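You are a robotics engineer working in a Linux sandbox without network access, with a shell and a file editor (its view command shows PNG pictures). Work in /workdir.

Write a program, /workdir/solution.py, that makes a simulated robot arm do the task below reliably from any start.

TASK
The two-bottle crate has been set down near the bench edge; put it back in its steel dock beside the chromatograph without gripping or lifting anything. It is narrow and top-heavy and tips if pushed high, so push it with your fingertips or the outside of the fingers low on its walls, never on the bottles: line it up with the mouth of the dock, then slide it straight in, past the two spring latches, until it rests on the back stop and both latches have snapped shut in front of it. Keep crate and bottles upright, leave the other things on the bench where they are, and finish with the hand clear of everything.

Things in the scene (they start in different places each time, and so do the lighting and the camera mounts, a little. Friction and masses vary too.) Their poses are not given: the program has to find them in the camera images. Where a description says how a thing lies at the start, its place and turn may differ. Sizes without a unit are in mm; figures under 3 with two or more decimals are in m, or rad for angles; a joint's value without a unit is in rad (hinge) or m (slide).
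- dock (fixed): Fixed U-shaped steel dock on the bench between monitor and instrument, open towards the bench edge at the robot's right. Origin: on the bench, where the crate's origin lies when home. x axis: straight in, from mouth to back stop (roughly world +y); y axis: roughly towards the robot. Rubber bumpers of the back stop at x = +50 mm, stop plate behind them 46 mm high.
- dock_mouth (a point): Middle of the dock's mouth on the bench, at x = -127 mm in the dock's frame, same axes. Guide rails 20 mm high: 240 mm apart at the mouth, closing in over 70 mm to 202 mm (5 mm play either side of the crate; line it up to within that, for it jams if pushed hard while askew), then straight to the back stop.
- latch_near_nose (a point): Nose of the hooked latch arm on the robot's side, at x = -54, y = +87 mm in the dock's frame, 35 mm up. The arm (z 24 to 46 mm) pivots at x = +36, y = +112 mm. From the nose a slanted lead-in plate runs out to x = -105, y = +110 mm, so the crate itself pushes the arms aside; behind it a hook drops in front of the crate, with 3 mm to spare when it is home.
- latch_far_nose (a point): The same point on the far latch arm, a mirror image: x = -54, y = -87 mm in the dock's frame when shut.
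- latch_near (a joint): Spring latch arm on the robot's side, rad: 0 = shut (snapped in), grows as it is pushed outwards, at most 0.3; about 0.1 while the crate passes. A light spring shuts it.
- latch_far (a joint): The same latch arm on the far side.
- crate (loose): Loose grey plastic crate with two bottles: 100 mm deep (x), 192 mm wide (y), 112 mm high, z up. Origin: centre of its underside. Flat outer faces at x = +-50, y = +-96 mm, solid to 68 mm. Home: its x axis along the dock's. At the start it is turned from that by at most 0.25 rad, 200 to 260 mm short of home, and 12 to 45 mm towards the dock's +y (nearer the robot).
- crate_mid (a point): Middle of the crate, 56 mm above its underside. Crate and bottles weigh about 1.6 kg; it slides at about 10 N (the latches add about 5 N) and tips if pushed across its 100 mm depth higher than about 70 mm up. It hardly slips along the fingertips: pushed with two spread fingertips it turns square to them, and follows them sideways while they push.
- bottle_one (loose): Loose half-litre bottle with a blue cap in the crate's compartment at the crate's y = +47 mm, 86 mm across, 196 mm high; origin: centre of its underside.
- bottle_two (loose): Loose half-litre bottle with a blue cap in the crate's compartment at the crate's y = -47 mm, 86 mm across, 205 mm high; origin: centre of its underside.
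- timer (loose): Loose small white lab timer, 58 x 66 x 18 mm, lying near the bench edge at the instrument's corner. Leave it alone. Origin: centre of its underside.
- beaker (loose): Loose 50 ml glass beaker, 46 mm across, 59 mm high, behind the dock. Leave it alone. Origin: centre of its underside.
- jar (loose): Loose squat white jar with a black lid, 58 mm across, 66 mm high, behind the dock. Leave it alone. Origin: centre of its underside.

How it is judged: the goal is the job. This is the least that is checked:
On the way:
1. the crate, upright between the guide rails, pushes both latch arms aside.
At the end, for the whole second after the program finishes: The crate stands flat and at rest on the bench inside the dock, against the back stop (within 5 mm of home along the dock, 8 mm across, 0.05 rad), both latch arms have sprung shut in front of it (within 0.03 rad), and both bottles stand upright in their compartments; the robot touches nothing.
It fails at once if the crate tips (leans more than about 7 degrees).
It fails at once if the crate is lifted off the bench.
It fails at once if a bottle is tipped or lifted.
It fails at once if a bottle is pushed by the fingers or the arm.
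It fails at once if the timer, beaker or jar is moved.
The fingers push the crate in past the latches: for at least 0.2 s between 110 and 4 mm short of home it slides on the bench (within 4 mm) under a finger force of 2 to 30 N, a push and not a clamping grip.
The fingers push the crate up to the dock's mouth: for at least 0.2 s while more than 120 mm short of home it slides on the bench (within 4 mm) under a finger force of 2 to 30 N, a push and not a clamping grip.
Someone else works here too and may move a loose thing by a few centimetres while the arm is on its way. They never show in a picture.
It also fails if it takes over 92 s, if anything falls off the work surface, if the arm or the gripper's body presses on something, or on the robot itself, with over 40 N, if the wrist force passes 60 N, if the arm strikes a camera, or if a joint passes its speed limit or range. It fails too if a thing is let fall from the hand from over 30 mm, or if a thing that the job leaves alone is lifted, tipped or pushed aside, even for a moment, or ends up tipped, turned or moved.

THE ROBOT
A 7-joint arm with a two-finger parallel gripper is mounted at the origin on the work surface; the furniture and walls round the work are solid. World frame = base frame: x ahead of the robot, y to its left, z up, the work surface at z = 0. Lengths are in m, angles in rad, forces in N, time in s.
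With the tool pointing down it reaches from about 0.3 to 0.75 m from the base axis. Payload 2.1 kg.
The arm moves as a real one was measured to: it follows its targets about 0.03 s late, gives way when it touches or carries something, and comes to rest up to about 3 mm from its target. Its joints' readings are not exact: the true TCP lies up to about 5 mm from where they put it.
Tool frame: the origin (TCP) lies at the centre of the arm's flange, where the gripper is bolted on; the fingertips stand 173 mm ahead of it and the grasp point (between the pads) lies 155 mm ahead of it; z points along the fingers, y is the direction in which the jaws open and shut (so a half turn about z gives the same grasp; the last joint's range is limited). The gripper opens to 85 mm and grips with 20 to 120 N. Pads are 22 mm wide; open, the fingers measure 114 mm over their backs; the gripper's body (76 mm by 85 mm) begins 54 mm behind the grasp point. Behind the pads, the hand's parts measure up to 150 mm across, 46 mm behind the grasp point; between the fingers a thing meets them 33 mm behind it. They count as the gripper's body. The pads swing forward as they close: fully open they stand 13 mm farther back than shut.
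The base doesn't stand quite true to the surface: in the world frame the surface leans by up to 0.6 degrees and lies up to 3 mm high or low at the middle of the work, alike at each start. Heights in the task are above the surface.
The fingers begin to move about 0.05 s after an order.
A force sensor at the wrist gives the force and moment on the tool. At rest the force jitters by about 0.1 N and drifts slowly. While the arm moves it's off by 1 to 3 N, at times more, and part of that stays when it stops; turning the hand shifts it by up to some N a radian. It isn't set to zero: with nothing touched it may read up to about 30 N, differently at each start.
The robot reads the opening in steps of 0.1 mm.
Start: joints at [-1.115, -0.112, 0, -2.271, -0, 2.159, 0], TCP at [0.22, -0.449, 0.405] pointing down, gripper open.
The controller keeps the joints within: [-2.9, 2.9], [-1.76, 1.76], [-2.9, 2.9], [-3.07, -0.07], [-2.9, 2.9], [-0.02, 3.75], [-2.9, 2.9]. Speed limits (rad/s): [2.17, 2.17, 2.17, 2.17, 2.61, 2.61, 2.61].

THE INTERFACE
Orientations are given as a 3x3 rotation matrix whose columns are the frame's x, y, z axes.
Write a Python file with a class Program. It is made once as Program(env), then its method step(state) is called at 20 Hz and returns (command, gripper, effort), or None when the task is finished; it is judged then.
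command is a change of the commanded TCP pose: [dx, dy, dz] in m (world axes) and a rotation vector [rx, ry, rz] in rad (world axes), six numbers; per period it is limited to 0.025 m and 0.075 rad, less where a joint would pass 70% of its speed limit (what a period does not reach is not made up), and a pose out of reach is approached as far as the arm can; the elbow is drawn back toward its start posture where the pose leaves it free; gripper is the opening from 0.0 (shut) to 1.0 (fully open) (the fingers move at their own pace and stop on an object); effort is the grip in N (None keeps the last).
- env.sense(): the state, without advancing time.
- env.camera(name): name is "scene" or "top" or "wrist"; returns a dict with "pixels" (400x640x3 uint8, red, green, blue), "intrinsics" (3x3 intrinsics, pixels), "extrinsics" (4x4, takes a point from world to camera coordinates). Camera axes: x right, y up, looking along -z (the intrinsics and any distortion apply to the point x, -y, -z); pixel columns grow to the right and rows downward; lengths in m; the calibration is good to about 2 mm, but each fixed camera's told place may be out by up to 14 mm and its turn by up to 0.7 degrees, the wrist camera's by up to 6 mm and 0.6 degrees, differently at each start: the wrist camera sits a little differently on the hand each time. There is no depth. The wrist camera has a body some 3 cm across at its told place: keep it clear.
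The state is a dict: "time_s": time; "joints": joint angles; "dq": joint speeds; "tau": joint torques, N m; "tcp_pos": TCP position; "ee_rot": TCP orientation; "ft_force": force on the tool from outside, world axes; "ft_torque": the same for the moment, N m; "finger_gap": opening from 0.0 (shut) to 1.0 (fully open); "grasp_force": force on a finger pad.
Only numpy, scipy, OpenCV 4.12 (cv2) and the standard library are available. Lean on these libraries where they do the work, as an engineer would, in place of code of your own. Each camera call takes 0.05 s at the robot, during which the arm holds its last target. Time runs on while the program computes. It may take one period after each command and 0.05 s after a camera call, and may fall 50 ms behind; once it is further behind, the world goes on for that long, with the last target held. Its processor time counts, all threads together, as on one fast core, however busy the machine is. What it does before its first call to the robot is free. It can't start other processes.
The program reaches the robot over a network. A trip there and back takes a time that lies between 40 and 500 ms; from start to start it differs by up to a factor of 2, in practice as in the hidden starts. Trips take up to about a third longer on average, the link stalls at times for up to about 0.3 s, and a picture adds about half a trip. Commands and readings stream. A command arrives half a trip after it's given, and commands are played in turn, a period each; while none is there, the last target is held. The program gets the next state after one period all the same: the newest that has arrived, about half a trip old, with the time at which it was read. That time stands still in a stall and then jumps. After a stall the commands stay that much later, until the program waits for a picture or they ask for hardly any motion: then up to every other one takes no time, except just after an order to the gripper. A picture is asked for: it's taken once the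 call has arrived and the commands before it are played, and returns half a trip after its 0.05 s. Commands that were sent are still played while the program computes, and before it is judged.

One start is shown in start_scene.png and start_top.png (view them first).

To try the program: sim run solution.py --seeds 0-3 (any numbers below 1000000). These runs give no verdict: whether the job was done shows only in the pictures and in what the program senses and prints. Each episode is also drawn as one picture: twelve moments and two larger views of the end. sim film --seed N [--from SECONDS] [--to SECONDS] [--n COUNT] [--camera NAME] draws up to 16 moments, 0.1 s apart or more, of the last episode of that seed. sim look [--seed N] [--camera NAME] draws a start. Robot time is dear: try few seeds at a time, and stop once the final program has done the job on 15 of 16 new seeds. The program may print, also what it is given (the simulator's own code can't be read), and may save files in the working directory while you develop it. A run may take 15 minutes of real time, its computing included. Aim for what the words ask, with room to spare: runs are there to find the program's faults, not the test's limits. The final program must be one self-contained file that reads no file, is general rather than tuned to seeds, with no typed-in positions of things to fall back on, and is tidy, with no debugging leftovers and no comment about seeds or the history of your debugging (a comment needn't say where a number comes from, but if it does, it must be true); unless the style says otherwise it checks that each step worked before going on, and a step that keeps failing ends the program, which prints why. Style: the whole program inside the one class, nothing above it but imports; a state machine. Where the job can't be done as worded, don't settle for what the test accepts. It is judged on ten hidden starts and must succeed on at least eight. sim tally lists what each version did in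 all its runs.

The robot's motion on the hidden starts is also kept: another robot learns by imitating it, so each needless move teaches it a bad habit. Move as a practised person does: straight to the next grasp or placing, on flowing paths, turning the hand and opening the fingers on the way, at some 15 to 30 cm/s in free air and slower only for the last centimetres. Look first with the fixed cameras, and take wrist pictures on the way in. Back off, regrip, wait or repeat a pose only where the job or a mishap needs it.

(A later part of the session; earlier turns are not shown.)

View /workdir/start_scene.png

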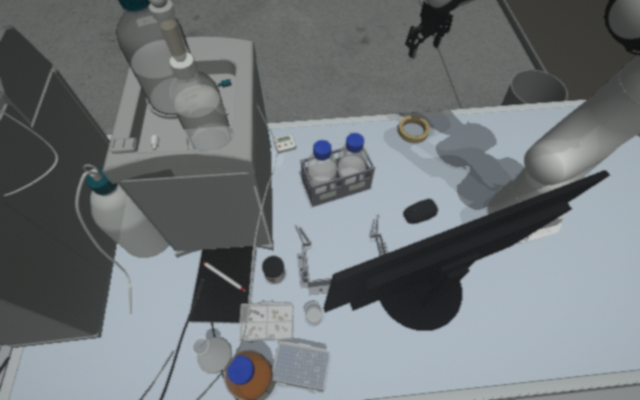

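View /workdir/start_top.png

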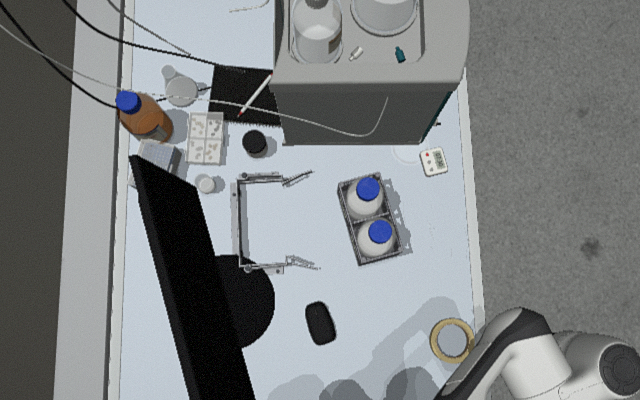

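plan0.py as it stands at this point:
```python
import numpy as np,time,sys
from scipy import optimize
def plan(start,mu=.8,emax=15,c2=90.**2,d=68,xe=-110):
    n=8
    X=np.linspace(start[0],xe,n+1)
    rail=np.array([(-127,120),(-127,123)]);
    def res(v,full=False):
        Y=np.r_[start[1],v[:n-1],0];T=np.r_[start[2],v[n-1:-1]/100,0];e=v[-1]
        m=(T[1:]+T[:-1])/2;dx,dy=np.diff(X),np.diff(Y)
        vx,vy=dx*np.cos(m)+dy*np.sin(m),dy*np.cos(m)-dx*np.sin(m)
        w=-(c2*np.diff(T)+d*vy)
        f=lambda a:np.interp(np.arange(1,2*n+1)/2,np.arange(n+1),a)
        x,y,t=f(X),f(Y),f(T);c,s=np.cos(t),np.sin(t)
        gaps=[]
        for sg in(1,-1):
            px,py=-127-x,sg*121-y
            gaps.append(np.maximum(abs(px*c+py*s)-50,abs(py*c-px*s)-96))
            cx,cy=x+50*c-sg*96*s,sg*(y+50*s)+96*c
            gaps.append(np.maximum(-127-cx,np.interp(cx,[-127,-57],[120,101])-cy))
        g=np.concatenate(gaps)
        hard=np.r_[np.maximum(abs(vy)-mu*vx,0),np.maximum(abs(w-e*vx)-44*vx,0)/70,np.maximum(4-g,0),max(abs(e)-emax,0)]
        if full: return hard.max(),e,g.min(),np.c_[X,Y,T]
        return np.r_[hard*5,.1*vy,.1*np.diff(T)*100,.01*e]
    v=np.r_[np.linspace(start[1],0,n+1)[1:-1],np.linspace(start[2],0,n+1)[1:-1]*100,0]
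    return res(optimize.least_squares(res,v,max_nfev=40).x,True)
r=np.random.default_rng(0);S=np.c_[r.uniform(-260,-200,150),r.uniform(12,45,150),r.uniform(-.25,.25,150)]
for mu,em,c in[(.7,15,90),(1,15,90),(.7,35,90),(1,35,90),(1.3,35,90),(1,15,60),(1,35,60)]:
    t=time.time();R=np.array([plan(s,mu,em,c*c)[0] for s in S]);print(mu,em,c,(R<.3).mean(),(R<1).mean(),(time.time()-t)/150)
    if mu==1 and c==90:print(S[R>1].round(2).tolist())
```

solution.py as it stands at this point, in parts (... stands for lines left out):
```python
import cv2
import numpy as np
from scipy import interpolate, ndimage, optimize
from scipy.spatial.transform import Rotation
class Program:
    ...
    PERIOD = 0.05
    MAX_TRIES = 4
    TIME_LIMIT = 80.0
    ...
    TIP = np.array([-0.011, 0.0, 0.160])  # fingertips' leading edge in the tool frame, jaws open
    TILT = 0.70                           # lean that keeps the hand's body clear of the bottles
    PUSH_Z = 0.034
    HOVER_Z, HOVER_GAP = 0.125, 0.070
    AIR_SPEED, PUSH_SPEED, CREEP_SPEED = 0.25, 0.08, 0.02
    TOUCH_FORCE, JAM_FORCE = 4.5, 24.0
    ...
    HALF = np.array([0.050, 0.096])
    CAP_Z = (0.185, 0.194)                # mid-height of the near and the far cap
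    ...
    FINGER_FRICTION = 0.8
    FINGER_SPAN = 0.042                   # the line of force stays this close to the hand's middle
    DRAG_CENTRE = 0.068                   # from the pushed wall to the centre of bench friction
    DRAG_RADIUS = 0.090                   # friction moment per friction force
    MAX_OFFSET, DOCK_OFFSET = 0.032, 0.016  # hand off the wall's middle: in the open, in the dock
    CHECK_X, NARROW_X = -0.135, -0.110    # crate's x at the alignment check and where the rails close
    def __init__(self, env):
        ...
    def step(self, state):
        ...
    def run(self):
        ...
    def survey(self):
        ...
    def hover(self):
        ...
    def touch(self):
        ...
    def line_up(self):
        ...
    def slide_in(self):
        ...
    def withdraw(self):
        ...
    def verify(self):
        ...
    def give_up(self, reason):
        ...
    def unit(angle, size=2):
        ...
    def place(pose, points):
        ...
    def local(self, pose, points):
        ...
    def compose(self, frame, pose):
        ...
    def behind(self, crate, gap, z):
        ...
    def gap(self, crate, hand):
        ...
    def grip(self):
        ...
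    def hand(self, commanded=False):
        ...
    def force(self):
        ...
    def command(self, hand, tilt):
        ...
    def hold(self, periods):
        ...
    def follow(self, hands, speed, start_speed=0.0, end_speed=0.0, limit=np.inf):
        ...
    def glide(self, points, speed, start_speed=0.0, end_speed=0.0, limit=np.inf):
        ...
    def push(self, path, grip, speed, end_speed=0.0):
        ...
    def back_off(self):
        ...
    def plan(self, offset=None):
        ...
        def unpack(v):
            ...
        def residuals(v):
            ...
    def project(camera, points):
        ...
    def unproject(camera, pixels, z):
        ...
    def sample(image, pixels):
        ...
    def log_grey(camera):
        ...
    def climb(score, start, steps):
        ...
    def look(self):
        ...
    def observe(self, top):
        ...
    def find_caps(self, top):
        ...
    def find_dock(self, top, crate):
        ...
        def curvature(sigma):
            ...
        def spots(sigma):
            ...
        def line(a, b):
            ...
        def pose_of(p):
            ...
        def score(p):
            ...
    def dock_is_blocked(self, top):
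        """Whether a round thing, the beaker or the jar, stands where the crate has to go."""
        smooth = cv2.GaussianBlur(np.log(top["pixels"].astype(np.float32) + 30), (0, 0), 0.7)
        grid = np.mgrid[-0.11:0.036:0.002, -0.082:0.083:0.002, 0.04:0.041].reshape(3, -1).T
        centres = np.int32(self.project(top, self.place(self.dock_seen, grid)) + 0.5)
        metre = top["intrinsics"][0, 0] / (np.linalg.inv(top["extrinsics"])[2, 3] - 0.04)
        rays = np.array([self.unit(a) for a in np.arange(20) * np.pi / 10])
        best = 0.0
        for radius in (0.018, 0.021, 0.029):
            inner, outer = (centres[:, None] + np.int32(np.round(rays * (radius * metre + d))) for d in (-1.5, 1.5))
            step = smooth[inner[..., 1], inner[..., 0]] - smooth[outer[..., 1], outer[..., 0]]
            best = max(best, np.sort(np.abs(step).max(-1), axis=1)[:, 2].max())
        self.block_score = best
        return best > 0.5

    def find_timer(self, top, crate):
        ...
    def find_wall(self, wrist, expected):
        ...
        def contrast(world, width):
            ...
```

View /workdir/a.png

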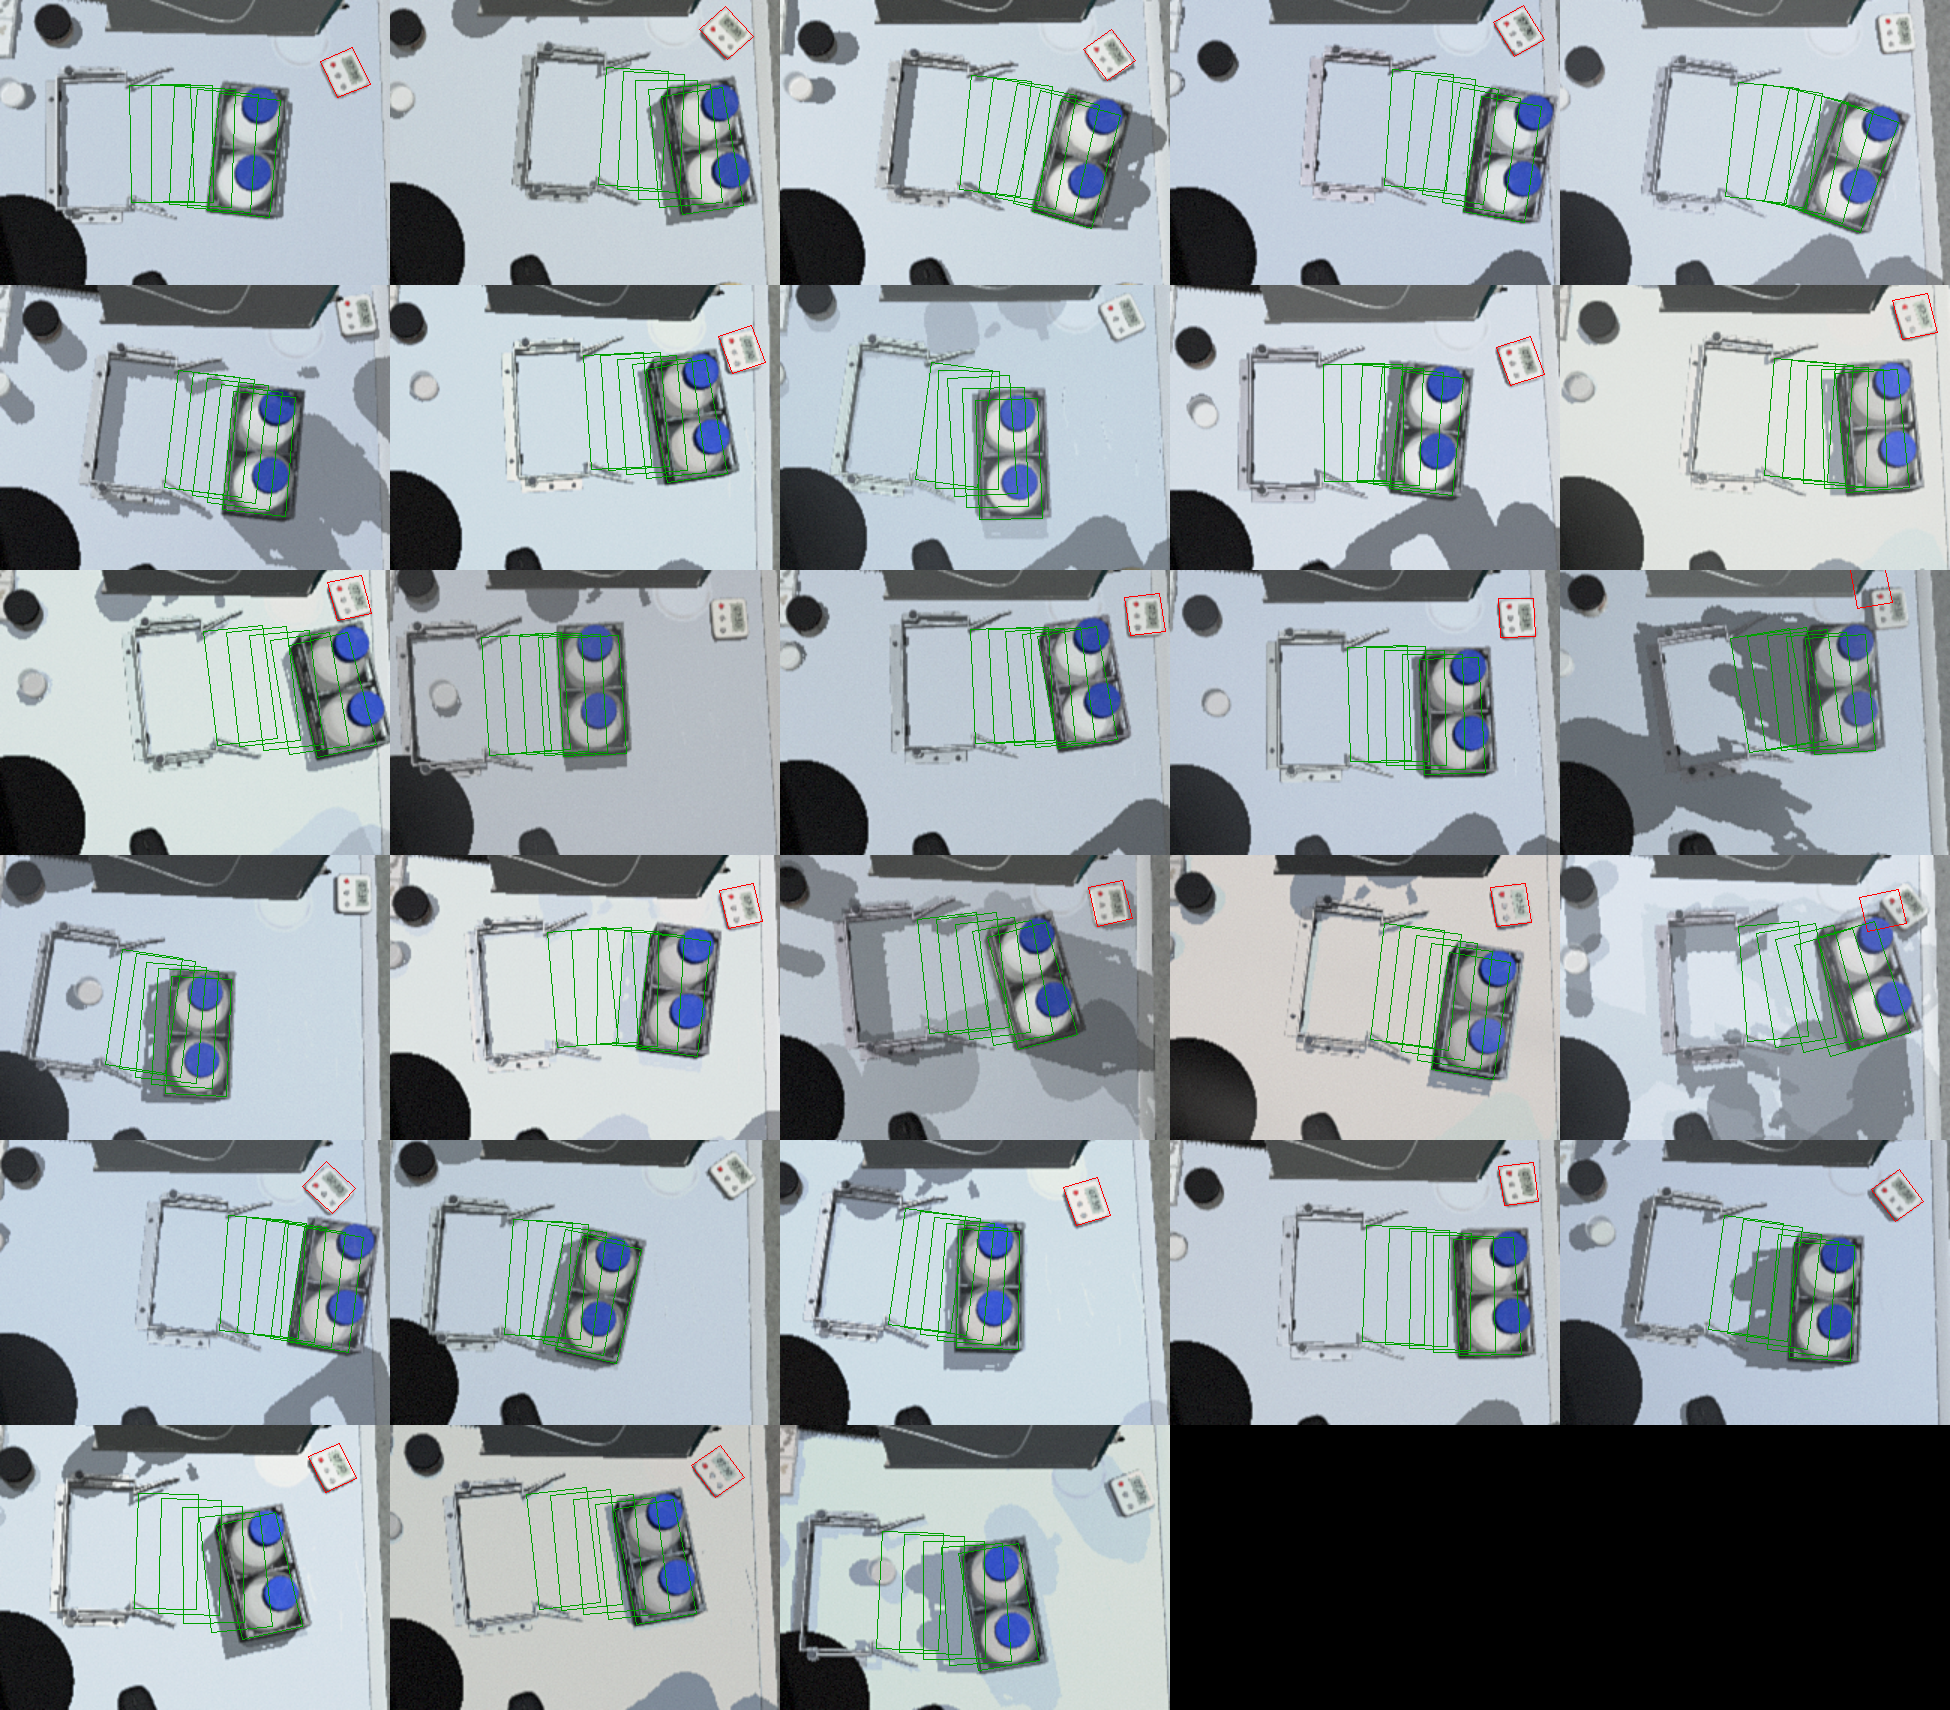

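```bash
cd /workdir; cat > devtail.py <<'E'

import pickle
np.set_printoptions(precision=4, suppress=True, linewidth=200)
Base = Program
class Cam:
    def __init__(s, env, p): s.env, s.p = env, p
    def camera(s, n):
        c = s.env.camera(n); s.p.pics.append((n, s.p.now['time_s'], c)); return c
    def sense(s): return s.env.sense()
class Program(Base):
    def __init__(s, env):
        s.pics=[]; s.trace=[]; s.ev=[]; Base.__init__(s, Cam(env, s))
    def step(s, st):
        r = Base.step(s, st)
        s.trace.append(dict(t=st['time_s'], hand=s.hand(), cmd=s.hand(True), F=s.force(), M=st['ft_torque'], q=st['joints'], dock=None if s.dock is None else s.dock.copy(), n=sum(s.tries.values())))
        if r is None:
            k='%d'%int(abs(s.pics[0][2]['extrinsics'][0,3])*1e6); print('id',k,s.tries)
            pickle.dump(dict(pics=s.pics, trace=s.trace, dock=s.dock, seen=s.dock_seen, lift=s.lift, ev=s.ev), open('/workdir/d/r_%s.pkl'%k,'wb'))
        return r
    def observe(s, top):
        r = Base.observe(s, top); s.ev.append((len(s.pics)-1,s.crate,s.dock.copy())); print('t %.2f crate'%s.now['time_s'], (s.crate*1e3).round(1), 'grip', (s.grip()*1e3).round(1), 'dyaw %.3f'%(s.hand()[3]-s.dock[2]-s.crate[2]), 'F', s.force().round(1)); return r
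    def find_wall(s, w, e):
        r = Base.find_wall(s, w, e); print(' wall', None if r is None else ((r-np.r_[e,0])*1e3).round(1)); return r
    def plan(s, *a):
        r = Base.plan(s, *a)
        if not a: print(' plan e %.1f short %.1f'%(r[1]*1e3, r[2]*1e3))
        return r
E
sed -i 's/return best > 0.5/return best > 0.065/' solution.py
cat > go.sh <<'E'
cat solution.py devtail.py > dev.py; sim run dev.py --seeds $1
E
cat > pl.py <<'E'
import pickle,sys,numpy as np
np.set_printoptions(precision=1,suppress=True,linewidth=200)
r=pickle.load(open(f'd/r_{sys.argv[1]}.pkl','rb'));d=r['dock'];c,s=np.cos(d[2]),np.sin(d[2]);R=np.array([[c,s,0],[-s,c,0],[0,0,1]])
L=lambda h:np.r_[R@(h[:3]-[d[0],d[1],0]),h[3]-d[2]]*1e3
for k,x in enumerate(r['trace']):
    if k%int(sys.argv[2])==0 and x['n']>2: print(x['n'],'%.2f'%x['t'],L(x['cmd']),L(x['hand']),R@x['F'],(R@x['M'])[2].round(2))
E
sh go.sh 1; python3 pl.py 40555 2
```

```text
seed 1: ran (16.37 s, 0.11 s of it while the program computed)
  peaks (forces smoothed over 0.04 s; joint_speed as a share of its limit): {'wrist_N': 24.58, 'joint_speed': 0.62}
  printed:
    t 0.00 crate [-222.6   28.8  225.9] grip [-114.5  273.7] dyaw 0.324 F [ 0.7 -5.2 -2.3]
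    t 1.99 crate [-222.6   28.7  227.9] grip [-119.9    1.5] dyaw -0.002 F [ 1.2 -5.1 -3.1]
     wall [  7.1 -15.9   8.2   3.6]
     plan e 8.4 short 0.0
    t 4.21 crate [-219.5   29.6  222. ] grip [-49.5   7.9] dyaw 0.004 F [ 1.3 -4.9  0.8]
    t 5.82 crate [-139.4    8.8  189.1] grip [-54.8  12.9] dyaw -0.166 F [  2.  -19.1   3.1]
    slide_in: the crate jams
    t 7.47 crate [-115.9    3.3   53.8] grip [-121.3   11.2] dyaw -0.051 F [ 0.1 -0.8  1.7]
    verify: the crate is not home
    t 8.22 crate [-115.8    3.3   53.3] grip [-119.4    8.2] dyaw 0.000 F [ 1.   0.3 -0.4]
     wall [0.3 1.  1.8 3.2]
    t 10.47 crate [-115.     3.5   58.4] grip [-47.5  -0.2] dyaw -0.008 F [ 0.5 -6.   1.4]
    t 14.57 crate [-2.5 -1.3 -2.7] grip [-104.5   -0.3] dyaw -0.000 F [-0.2  0.4  0.5]
    done: the crate is home
    id 40555 {'survey': 1, 'hover': 2, 'touch': 2, 'line_up': 1, 'slide_in': 2, 'withdraw': 2, 'verify': 2}
seed 1 drawn, picture: /workdir/pics/film_6_1.png
1 run
3 1.99 [-325.4   10.7  125.   225.9] [-325.6   11.9  122.2  226.3] [-5.  -1.6 -3.1] -0.03
3 2.53 [-325.4   10.8  121.9  226. ] [-326.2   10.2  124.2  225. ] [-0.  -0.1  0.2] 0.03
3 2.65 [-325.3   11.1  114.5  226.1] [-326.1   10.2  124.2  225.1] [-0.1 -0.1  0.5] 0.02
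3 2.75 [-324.9   11.6  103.   226.4] [-325.7   10.6  123.   224.9] [-0.3 -0.1  1.7] 0.04
3 2.85 [-323.6   12.4   88.2  226.7] [-325.6   10.8  116.4  223.5] [-0.4 -0.7  1.8] 0.03
3 2.96 [-321.1   13.5   73.5  227. ] [-325.    11.6  102.   223.9] [-1.1  1.2  1.3] 0.03
3 3.06 [-316.9   15.    59.2  227.4] [-323.5   12.4   85.5  223.9] [-1.3  0.1 -0.4] 0.03
3 3.16 [-309.8   17.1   46.1  227.6] [-321.    13.5   70.2  224. ] [-1.1 -1.1  0.2] 0.03
3 3.26 [-299.7   19.7   37.3  227.8] [-317.    14.7   56.6  223.9] [-0.1 -1.  -0. ] 0.03
3 3.36 [-290.9   21.9   34.4  227.9] [-310.1   16.6   43.1  224.2] [-1.3  1.2 -0.3] 0.03
3 3.44 [-286.    23.1   34.   227.9] [-301.8   19.    34.4  226. ] [-1.  -0.5  0.4] 0.05
3 3.56 [-282.5   23.8   34.   227.9] [-290.3   21.3   32.   228.6] [ 0.3  0.2 -1. ] 0.02
3 3.66 [-279.1   24.6   34.   227.9] [-285.4   22.4   34.7  228.8] [ 0.1 -0.2  0.4] 0.01
3 3.75 [-275.7   25.4   34.   227.9] [-283.5   23.5   35.   227.7] [-0.3 -1.1  0.6] 0.02
3 3.84 [-272.3   26.2   34.   227.9] [-280.6   24.5   33.1  227.3] [-0.1  0.2 -0.4] 0.04
3 3.96 [-268.9   27.    34.   227.9] [-276.3   25.2   32.6  227.7] [-0.2  0.2 -0.6] 0.02
3 4.06 [-265.5   27.8   34.   227.9] [-273.1   25.9   33.9  228. ] [ 0.1 -0.5  0.5] 0.03
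3 4.15 [-262.6   28.5   34.   227.9] [-270.9   26.5   34.1  227. ] [-2.8 -0.9  1.9] 0.04
4 4.47 [-261.9   28.5   34.   225.1] [-265.2   28.1   34.1  225.6] [-3.4 -0.3  1.1] 0.03
4 4.56 [-258.5   28.7   34.   211.3] [-265.3   28.1   34.1  225.6] [-3.3 -0.5  1.2] 0.0
4 4.67 [-252.3   28.7   34.   188.4] [-265.1   28.1   34.1  222.9] [-5.6 -0.5  1.8] 0.33
4 4.77 [-244.7   27.9   34.   164.4] [-262.3   28.6   34.1  206.7] [-5.7  0.   2.2] 0.45
4 4.85 [-237.2   26.2   34.   144.6] [-257.1   28.9   34.1  186. ] [-5.3  0.2  2.4] 0.47
4 4.97 [-229.6   23.9   34.   131.7] [-247.    28.2   34.1  159.4] [-5.6  1.4  1.6] 0.47
4 5.06 [-222.1   21.5   34.   120.1] [-239.3   26.8   34.1  143. ] [-3.9  2.6  1.8] 0.47
4 5.17 [-214.6   18.9   34.   108.4] [-232.5   25.    34.1  132.5] [-4.8  2.1  2.2] 0.59
4 5.26 [-207.    17.2   34.    91.6] [-226.6   22.9   34.1  122.1] [-4.1  2.2  0.5] 0.61
4 5.37 [-199.4   16.3   34.    67. ] [-217.8   19.8   34.1  108.8] [-4.9  1.9  1.9] 0.55
4 5.46 [-191.8   14.9   34.    46.4] [-210.4   17.5   34.1   93. ] [-4.3  1.1  1.9] 0.49
4 5.57 [-185.1   13.2   34.    30.6] [-202.2   16.1   34.1   65.4] [-3.6 -0.7  2.6] 0.35
4 5.67 [-181.2   12.    34.    22.4] [-199.6   14.8   34.5   45.4] [-12.6  -0.1   0.4] 0.66
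4 5.77 [-180.1   11.6   34.    20.2] [-198.2   13.1   34.6   29.7] [-17.   -1.4   2.8] 0.58
5 6.06 [-179.8   11.    34.    22.8] [-194.7    7.4   34.8   16.6] [-19.   -6.5   3.4] -0.22
5 6.17 [-177.8    8.3   34.    34.4] [-194.7    7.4   34.8   16.4] [-19.   -6.5   3.4] -0.22
5 6.27 [-171.5    8.3   34.    18.8] [-194.5    7.2   34.9   17.9] [-19.9  -4.5   3.5] 0.09
6 6.37 [-169.1    9.2   34.     4.6] [-193.     6.1   35.    26.6] [-23.2  -6.5   2. ] -0.03
6 6.47 [-175.     9.1   34.2    4.6] [-184.6    4.1   34.9    6.5] [-9.4 -3.2 -1.3] -0.09
6 6.57 [-185.6    9.1   35.7    4.6] [-165.9   10.2   32.3    7.2] [3.  1.7 0.6] 0.31
6 6.66 [-200.2    9.    40.5    4.6] [-171.3    7.8   32.8    2. ] [ 0.6 -0.4 -0.3] -0.03
6 6.77 [-214.9    8.9   50.6    4.6] [-187.     8.5   37.    -2. ] [-0.5  0.   1.1] 0.04
6 6.86 [-225.7    8.9   64.9    4.6] [-201.6    9.8   40.4   -3. ] [ 1. -0. -1.] 0.05
6 6.96 [-232.5    8.9   81.6    4.6] [-216.9    9.2   48.9   -1.9] [-0.1  1.8 -0.8] 0.03
6 7.07 [-236.2    8.8   98.7    4.6] [-228.6    7.9   65.8   -0.6] [-1.9 -0.9 -0.2] 0.02
6 7.16 [-237.5    8.8  112.1    4.6] [-234.4    7.4   82.3    0.4] [1.  0.8 0. ] 0.02
6 7.27 [-237.9    8.8  120.9    4.6] [-237.6    7.5  101.4    1.2] [-1.9 -0.3  0.4] 0.03
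6 7.36 [-237.9    8.8  124.9    4.6] [-238.6    7.8  114.3    2. ] [-0.9  1.4  2. ] 0.04
7 7.47 [-237.9    8.8  125.     4.6] [-238.7    8.1  122.8    2.8] [-0.8 -0.2  1.7] 0.04
8 7.97 [-237.5    6.3  125.    41.2] [-238.5    8.3  124.9    2.5] [-0.3 -0.2  0.4] 0.04
8 8.07 [-237.2    5.4  125.    53.8] [-238.2    8.4  124.9    7. ] [0.2 1.5 0.2] 0.03
8 8.17 [-237.2    5.4  125.    53.8] [-236.9    7.7  125.3   45.5] [-0.5 -0.1  0.5] 0.1
9 8.67 [-237.2    5.3  124.    53.8] [-238.     4.4  124.2   49.7] [0. 0. 0.] 0.03
9 8.78 [-237.1    4.8  118.7   53.7] [-238.1    4.4  124.2   49.7] [-0.2  0.  -0.2] 0.04
9 8.88 [-236.6    3.9  109.3   53.7] [-237.8    4.7  123.8   49.9] [-0.5  0.   0.8] 0.03
9 8.97 [-235.2    2.7   95.8   53.6] [-237.2    4.8  119.7   50.2] [-0.6  0.5  0.8] 0.04
9 9.07 [-232.3    1.5   81.1   53.5] [-236.7    4.   108.9   49.7] [-0.9  0.   0.7] 0.04
9 9.16 [-227.5    0.4   67.    53.5] [-235.1    3.    96.1   49.7] [-0.4 -0.   1. ] 0.05
9 9.28 [-220.2   -0.4   54.    53.4] [-231.4    1.2   77.1   49.7] [ 0.1 -0.1 -0.2] 0.04
9 9.38 [-209.6   -0.8   43.4   53.3] [-226.6    0.3   63.3   50.9] [-1.8  0.4 -0.4] 0.04
9 9.47 [-196.6   -0.8   36.8   53.3] [-220.1    0.1   52.    53. ] [-0.4  0.4 -0.5] 0.05
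9 9.57 [-185.8   -0.4   34.5   53.3] [-209.    -0.6   41.5   53.5] [-0.1 -0.2  0.6] 0.05
9 9.68 [-178.9   -0.1   34.    53.3] [-194.4   -1.5   33.4   54.4] [-0.2 -1.2 -1.6] 0.03
9 9.78 [-176.     0.1   34.    53.3] [-183.3   -1.3   31.9   56.3] [0.  0.1 0.1] 0.03
9 9.86 [-172.5    0.3   34.    53.3] [-178.3   -0.8   33.6   55.9] [ 0.4 -0.6  0.3] 0.02
9 9.97 [-169.     0.4   34.    53.3] [-176.4   -0.    34.5   54.2] [-0.7  0.  -0.2] 0.05
9 10.07 [-165.5    0.6   34.    53.3] [-173.8    0.4   33.4   53.3] [-0.5 -0.8 -0.3] 0.05
9 10.17 [-162.     0.8   34.    53.3] [-169.7    0.4   32.9   54.3] [-0.1 -0.3  0.6] 0.05
9 10.28 [-158.5    1.    34.    53.3] [-165.7    0.4   33.5   54.7] [-1.1 -0.7  0.3] 0.03
9 10.38 [-155.     1.2   34.    53.3] [-162.9    0.5   33.8   53.7] [-2.9 -0.   1.7] 0.04
9 10.47 [-153.8    1.2   34.    53.3] [-162.4    0.5   33.8   50.5] [-5.9 -1.1  1.4] -0.16
10 10.76 [-152.7   -0.6   34.    46.6] [-159.3    0.5   33.8   51. ] [-6.4 -1.3  0.7] -0.05
10 10.87 [-150.6    0.2   34.     7.9] [-159.3    0.4   33.8   50.5] [-7.  -0.8  0.6] 0.11
10 10.97 [-143.5   -0.    34.    -3. ] [-158.7   -0.    33.8   42.2] [-7.2  0.5  1.8] 0.68
10 11.07 [-135.5   -0.3   34.    -1.3] [-156.    -0.9   33.6    3.2] [-8.   0.3  3.7] 0.37
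10 11.18 [-127.5   -0.5   34.     0. ] [-148.4    0.8   33.9   -6.2] [-6.  1.  1.] -0.15
10 11.27 [-119.5   -0.5   34.     0. ] [-138.7   -0.    33.9   -0.9] [-4.8 -0.3  0.9] 0.12
10 11.38 [-111.5   -0.5   34.     0. ] [-129.    -1.5   33.9    1.9] [-4.2 -0.9  1.8] 0.08
10 11.47 [-103.5   -0.5   34.     0. ] [-122.4   -1.5   33.9   -0.5] [-6.  -1.1  0.3] -0.04
10 11.56 [-95.5  -0.5  34.    0. ] [-116.5   -1.    33.9   -1.4] [-6.2 -0.3  1. ] -0.05
10 11.67 [-87.5  -0.5  34.    0. ] [-107.4   -0.9   33.9   -0.4] [-6.6  0.5  0.6] 0.03
10 11.77 [-79.5  -0.5  34.    0. ] [-98.8  -1.1  33.8   0.1] [-5.  -0.5  1.3] 0.02
10 11.87 [-71.5  -0.5  34.    0. ] [-90.8  -1.2  33.9  -0.2] [-5.4  0.2  1.7] 0.01
10 11.97 [-63.7  -0.5  34.    0. ] [-82.6  -1.2  33.9  -0.6] [-7.  -0.9  1.5] 0.01
10 12.07 [-58.3  -0.5  34.    0. ] [-75.3  -1.1  33.8  -0.6] [-5.3 -0.7  0.7] 0.03
10 12.18 [-56.4  -0.5  34.    0. ] [-66.7  -1.2  33.9  -0.3] [-4.6  0.1  1.2] 0.02
10 12.27 [-54.4  -0.5  34.    0. ] [-61.1  -1.2  33.8   0. ] [-3.5 -0.3  0.8] 0.03
10 12.38 [-52.4  -0.5  34.    0. ] [-59.1  -1.2  33.9  -0.5] [-4.5 -0.4  1. ] 0.04
10 12.47 [-50.4  -0.5  34.    0. ] [-58.9  -1.1  33.9  -1.5] [-5.5 -0.4  1.4] 0.06
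10 12.57 [-48.4  -0.5  34.    0. ] [-57.7  -1.   33.9  -2.5] [-5.7 -0.5  1.7] 0.01
10 12.66 [-46.4  -0.5  34.    0. ] [-55.6  -0.9  33.9  -2.1] [-5.4 -0.7  1.6] -0.17
10 12.78 [-44.4  -0.5  34.    0. ] [-51.2  -0.9  33.9  -0.6] [-3.4  0.3  2. ] 0.06
10 12.87 [-42.4  -0.5  34.    0. ] [-49.6  -1.   33.9   0.1] [-4.2 -0.4  0.9] 0.06
10 12.97 [-40.4  -0.5  34.    0. ] [-49.2  -1.   33.9  -1.3] [-5.8 -0.3  1.6] 0.16
10 13.07 [-38.4  -0.5  34.    0. ] [-48.9  -1.   33.9  -1.5] [-8.5 -0.1  1.7] 0.23
10 13.18 [-36.4  -0.5  34.    0. ] [-48.7  -1.   33.9  -1.7] [-11.5  -0.1   1.9] 0.36
10 13.28 [-36.4  -0.5  34.    0. ] [-48.5  -1.   33.9  -2.1] [-13.8  -0.4   2.3] 0.41
10 13.38 [-36.4  -0.5  34.    0. ] [-48.5  -0.9  33.9  -2.5] [-15.   -0.3   2.9] 0.48
11 13.47 [-37.6  -0.5  34.    0. ] [-48.5  -0.9  33.9  -2.8] [-15.3  -0.    3.2] 0.54
11 13.57 [-43.5  -0.5  34.2   0. ] [-48.5  -1.   33.9  -3. ] [-15.    0.1   3.3] 0.59
11 13.68 [-54.1  -0.5  35.7   0. ] [-48.7  -0.9  33.9  -3.8] [-11.4  -0.9   3.1] 0.41
11 13.78 [-68.7  -0.5  40.5   0. ] [-49.6  -0.9  34.2  -4.2] [-1.8 -2.1 -1.3] -0.13
11 13.88 [-83.4  -0.5  50.6   0. ] [-53.8  -0.4  35.3  -4. ] [ 2.2 -1.  -0.8] 0.06
11 13.97 [-94.2  -0.5  64.9   0. ] [-68.1  -1.3  39.3  -6.6] [ 1.4 -0.1 -0.8] 0.02
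11 14.07 [-101.    -0.5   81.6    0. ] [-87.2  -1.4  50.3  -7.9] [-1.2 -0.9 -1.1] 0.02
11 14.18 [-104.7   -0.5   98.7    0. ] [-99.   -1.3  65.6  -5.9] [-1.2 -1.4  1.2] 0.03
11 14.26 [-106.    -0.5  112.1    0. ] [-103.2   -1.7   80.7   -4.7] [-2.   0.2  1.2] 0.04
11 14.38 [-106.4   -0.5  120.9    0. ] [-105.1   -2.4  101.7   -3. ] [-0.3  0.   1.4] 0.02
11 14.47 [-106.4   -0.5  124.9    0. ] [-106.3   -2.2  114.6   -3. ] [1.3 0.  0.4] 0.04
12 14.57 [-106.4   -0.5  125.     0. ] [-107.    -1.4  122.8   -2.9] [0.4 0.2 0.5] 0.04
```

```bash
cd /workdir; sim film --seed 1 --from 4.4 --to 6.6 --n 12 --camera top; sed -i 's/np.interp(cx,\[-127,-57\],\[120,101\])-cy))/np.interp(cx,[-127,-57],[120,101])-cy));px,py=-105-x,sg*108.5-y;gaps.append(np.maximum(abs(px*c+py*s)-50,abs(py*c-px*s)-96))/; s/d=68/d=64/; s/for mu,em,c in.*/for mu,em,c in[(.7,15,108),(1,15,108),(.7,35,108),(1,35,108),(1.3,35,108),(1,42,108)]:/; s/mu==1 and c==90/em==35/' plan0.py; OMP_NUM_THREADS=1 python3 plan0.py
```

```text
picture: /workdir/pics/part_0_1.png
0.7 15 108 0.9533333333333334 0.9733333333333334 0.06451184590657552
1 15 108 0.9933333333333333 1.0 0.06005476156870524
0.7 35 108 0.9733333333333334 0.9733333333333334 0.058826901117960614
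[[-201.15, 43.63, 0.09], [-201.92, 43.78, 0.13], [-201.13, 38.85, 0.16], [-201.64, 42.15, -0.21]]
1 35 108 1.0 1.0 0.060244355201721195
[]
1.3 35 108 1.0 1.0 0.060059008598327634
[]
1 42 108 1.0 1.0 0.05717331409454346
```

View /workdir/pics/part_0_1.png

```bash
cd /workdir; python3 -c "
import pickle,cv2,numpy as np
r=pickle.load(open('d/r_40555.pkl','rb'));P=r['pics'];print([(p[0],p[1]) for p in P])
w=[p[2]['pixels'] for p in P if p[0]=='wrist'];t=[cv2.resize(p[2]['pixels'][140:265,270:470],(640,400),interpolation=cv2.INTER_CUBIC) for p in P if p[0]=='top']
cv2.imwrite('a.png',np.vstack([np.hstack([w[0],w[1],w[-1]]),np.hstack([t[2],t[3],t[-1]])])[:,:,::-1])"
```

View /workdir/a.png

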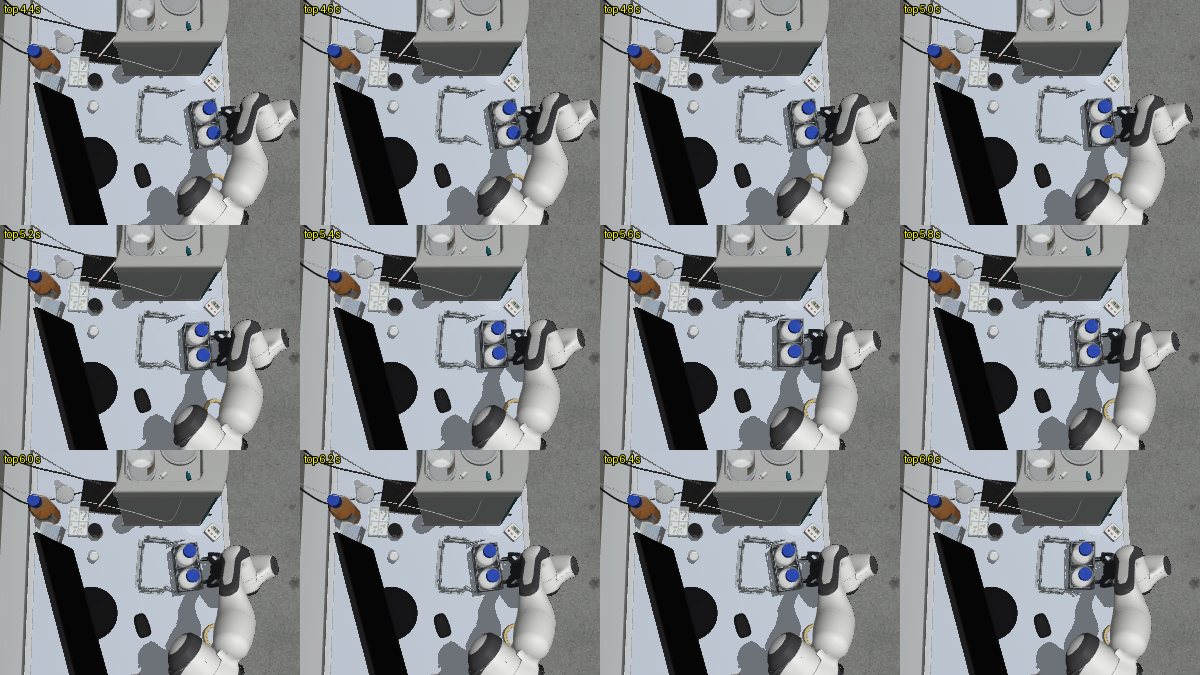

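```text
[('top', 0.0), ('wrist', 1.9917), ('top', 1.9917), ('top', 4.2083), ('top', 5.8167), ('top', 7.4667), ('wrist', 7.7167), ('wrist', 8.2167), ('top', 8.2167), ('top', 10.475), ('top', 14.575), ('wrist', 14.825)]
```

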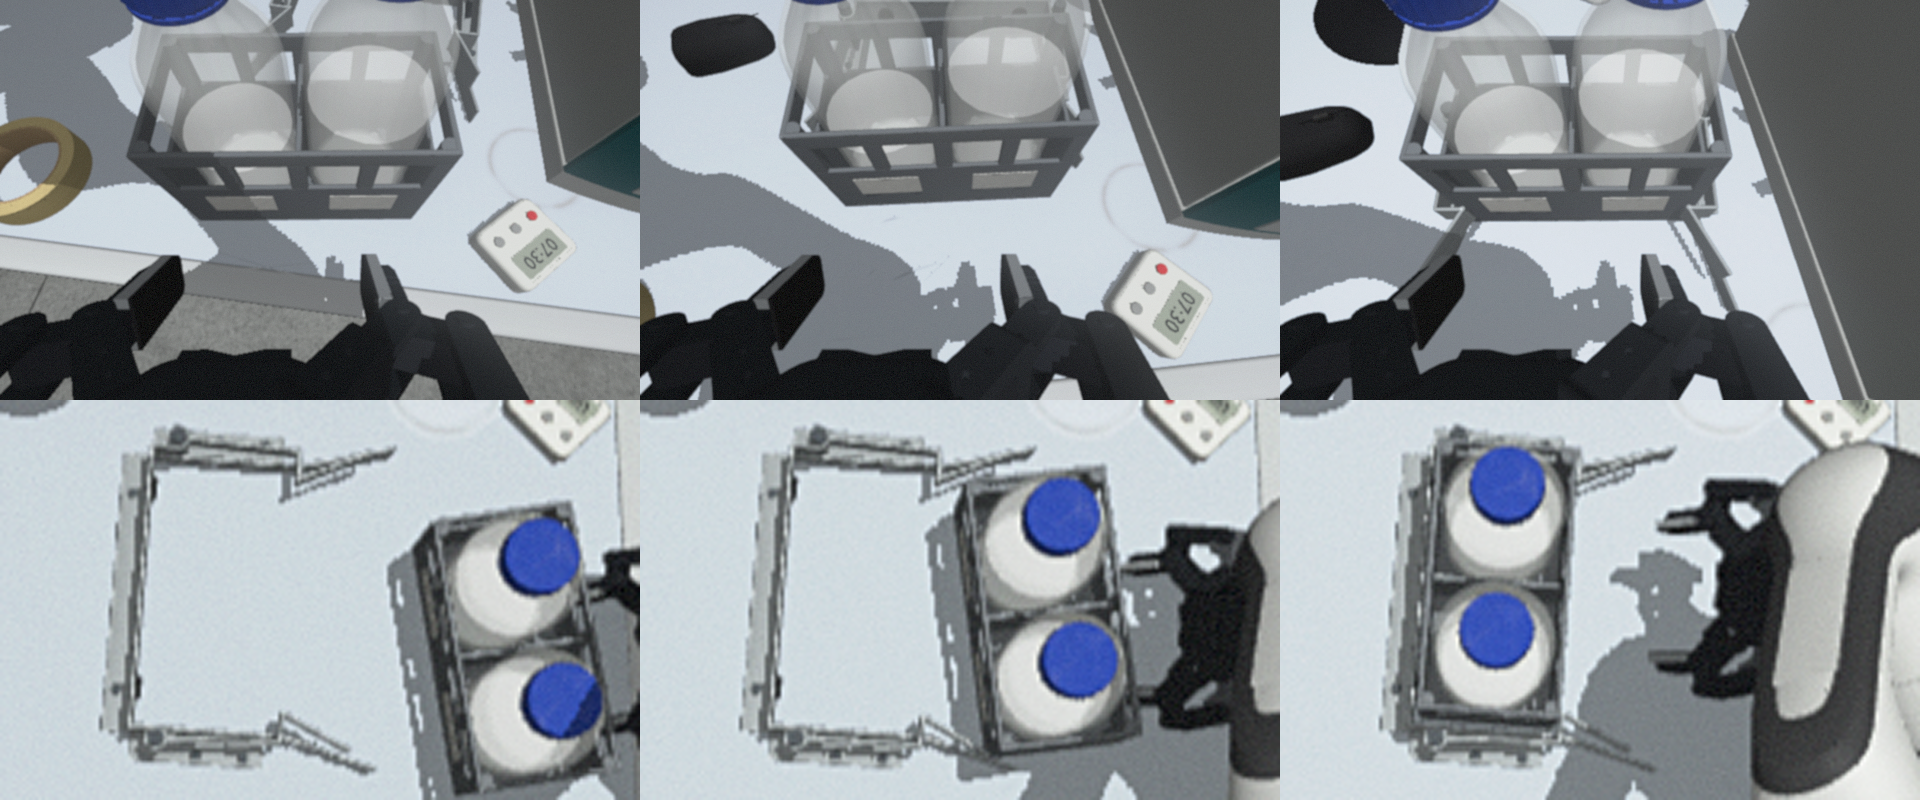

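```bash
cd /workdir; cat solution.py devtail.py > exp.py; cat >> exp.py <<'E'
Dev=Program
class Program(Dev):
    def plan(s,*a): return None,0.025,0
    def line_up(s):
        h=s.hand(True); 
        f=s.place([h[0],h[1],h[3]],[0,.048]); h2=h.copy(); h2[3]-=.25; h2[:2]=f-s.place([0,0,h2[3]],[0,.048])
        yield from s.glide([h2],.05)
        prev=None
        for sl in (None,0,0,-.5,-1,-1.3,-1.7):
            if sl is not None:
                g=s.hand(True); d=np.array([1,sl])/np.hypot(1,sl)*.018
                g[:2]+=s.place([0,0,s.dock[2]+s.crate[2]],d)
                yield from s.glide([g],.05,limit=20)
            yield from s.hold(8)
            Base.observe(s,s.env.camera('top')); yield from s.hold(1)
            h=s.hand(); f=s.place([h[0],h[1],h[3]],[0,.048]); c=s.compose(s.dock,s.crate); fl=s.local(c,f)
            if prev is not None:
                pc,pf=prev; m=(pc[2]+c[2])/2; R=lambda v:s.place([0,0,-m],v)
                print('slope',sl,'finger move',(R(f-pf)*1e3).round(1),'crate move',(R(c[:2]-pc[:2])*1e3).round(1),'turn %.4f'%(c[2]-pc[2]),'finger in crate',(fl*1e3).round(1),'F',R(s.force()[:2]).round(1),s.force()[2].round(1),'dyaw %.3f'%(h[3]-c[2]))
            else: print('finger in crate',(fl*1e3).round(1))
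            prev=c,f
        return None
E
sim run exp.py --seeds 31-32
```

```text
seed 31: ran (16.19 s, 0.07 s of it while the program computed)
  peaks (forces smoothed over 0.04 s; joint_speed as a share of its limit): {'wrist_N': 5.66, 'joint_speed': 0.49}
  printed:
    t 0.00 crate [-260.3   42.5  234.4] grip [-155.   333.3] dyaw 0.247 F [-5.7 -2.6  0.7]
    t 2.33 crate [-260.3   42.5  233.3] grip [-120.1    1.8] dyaw 0.002 F [-5.3 -2.9  0.6]
     wall [-8.3  5.   2.2  5.6]
    t 4.79 crate [-252.8   44.2  225.4] grip [-59.4  24.9] dyaw 0.006 F [ 1.2 -4.4 -0.3]
    finger in crate [-52.8  72.7]
    slope 0 finger move [17.9  2.3] crate move [10.4 -3.2] turn -0.1099 finger in crate [-53.3  72.4] F [-2.4  0.7] 0.2 dyaw -0.133
    slope 0 finger move [18.1  1.3] crate move [11.1 -4. ] turn -0.1028 finger in crate [-53.7  72.2] F [-2.4  1.5] -0.2 dyaw -0.029
    slope -0.5 finger move [16.3 -8. ] crate move [14.6 -9.6] turn -0.0301 finger in crate [-54.2  72.2] F [-2.   1.4] 0.2 dyaw -0.000
    slope -1 finger move [ 13.8 -12. ] crate move [ 14.1 -11. ] turn 0.0039 finger in crate [-54.2  71.3] F [-1.   0.8] -0.1 dyaw -0.004
    slope -1.3 finger move [ 10.8 -13.7] crate move [10.6 -9.9] turn -0.0021 finger in crate [-54.2  67.5] F [-1.5  1.8] 0.2 dyaw -0.001
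    slope -1.7 finger move [  8.8 -15.5] crate move [ 8.8 -8.2] turn 0.0012 finger in crate [-54.1  60.3] F [-1.4  1.8] 0.2 dyaw -0.002
    id 63285 {'survey': 1, 'hover': 1, 'touch': 1, 'line_up': 1}
seed 32: ran (14.9 s, 0.05 s of it while the program computed)
  peaks (forces smoothed over 0.04 s; joint_speed as a share of its limit): {'wrist_N': 7.17, 'joint_speed': 0.46}
  printed:
    t 0.00 crate [-256.    41.    60.5] grip [-172.5  346.8] dyaw 0.287 F [ 2.4 -1.6  3.9]
    t 2.29 crate [-256.    41.    58.4] grip [-120.4   -0.4] dyaw 0.002 F [ 2.5 -1.6  3.5]
     wall [  0.3 -20.4   1.3   7.1]
    t 4.38 crate [-255.4   41.2   54.9] grip [-49.   24.6] dyaw 0.003 F [-0.1 -4.7  2. ]
    finger in crate [-48.3  72.6]
    slope 0 finger move [17.9  2.5] crate move [ 9.6 -3. ] turn -0.1142 finger in crate [-48.3  72.6] F [-3.8  1.4] 1.0 dyaw -0.121
    slope 0 finger move [18.   1.3] crate move [10.3 -4.1] turn -0.1056 finger in crate [-48.3  72.9] F [-3.7  1.9] 1.6 dyaw -0.014
    slope -0.5 finger move [16.1 -8. ] crate move [15.  -8.7] turn -0.0115 finger in crate [-48.1  73.1] F [-3.9  1.6] 1.8 dyaw -0.004
    slope -1 finger move [ 14.5 -11.7] crate move [ 14.8 -11.2] turn 0.0009 finger in crate [-48.3  72.6] F [-1.9  1.4] 0.4 dyaw -0.005
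    slope -1.3 finger move [ 10.5 -13.9] crate move [ 10.8 -10.4] turn -0.0007 finger in crate [-48.6  69.1] F [-2.6  2.3] 0.7 dyaw -0.003
    slope -1.7 finger move [  9.  -15.8] crate move [ 8.7 -8.5] turn -0.0012 finger in crate [-48.4  61.7] F [-2.3  2. ] 0.5 dyaw -0.002
    id 41395 {'survey': 1, 'hover': 1, 'touch': 1, 'line_up': 1}
seed 31 drawn, picture: /workdir/pics/film_8_31.png
seed 32 drawn, picture: /workdir/pics/film_8_32.png
2 run
```

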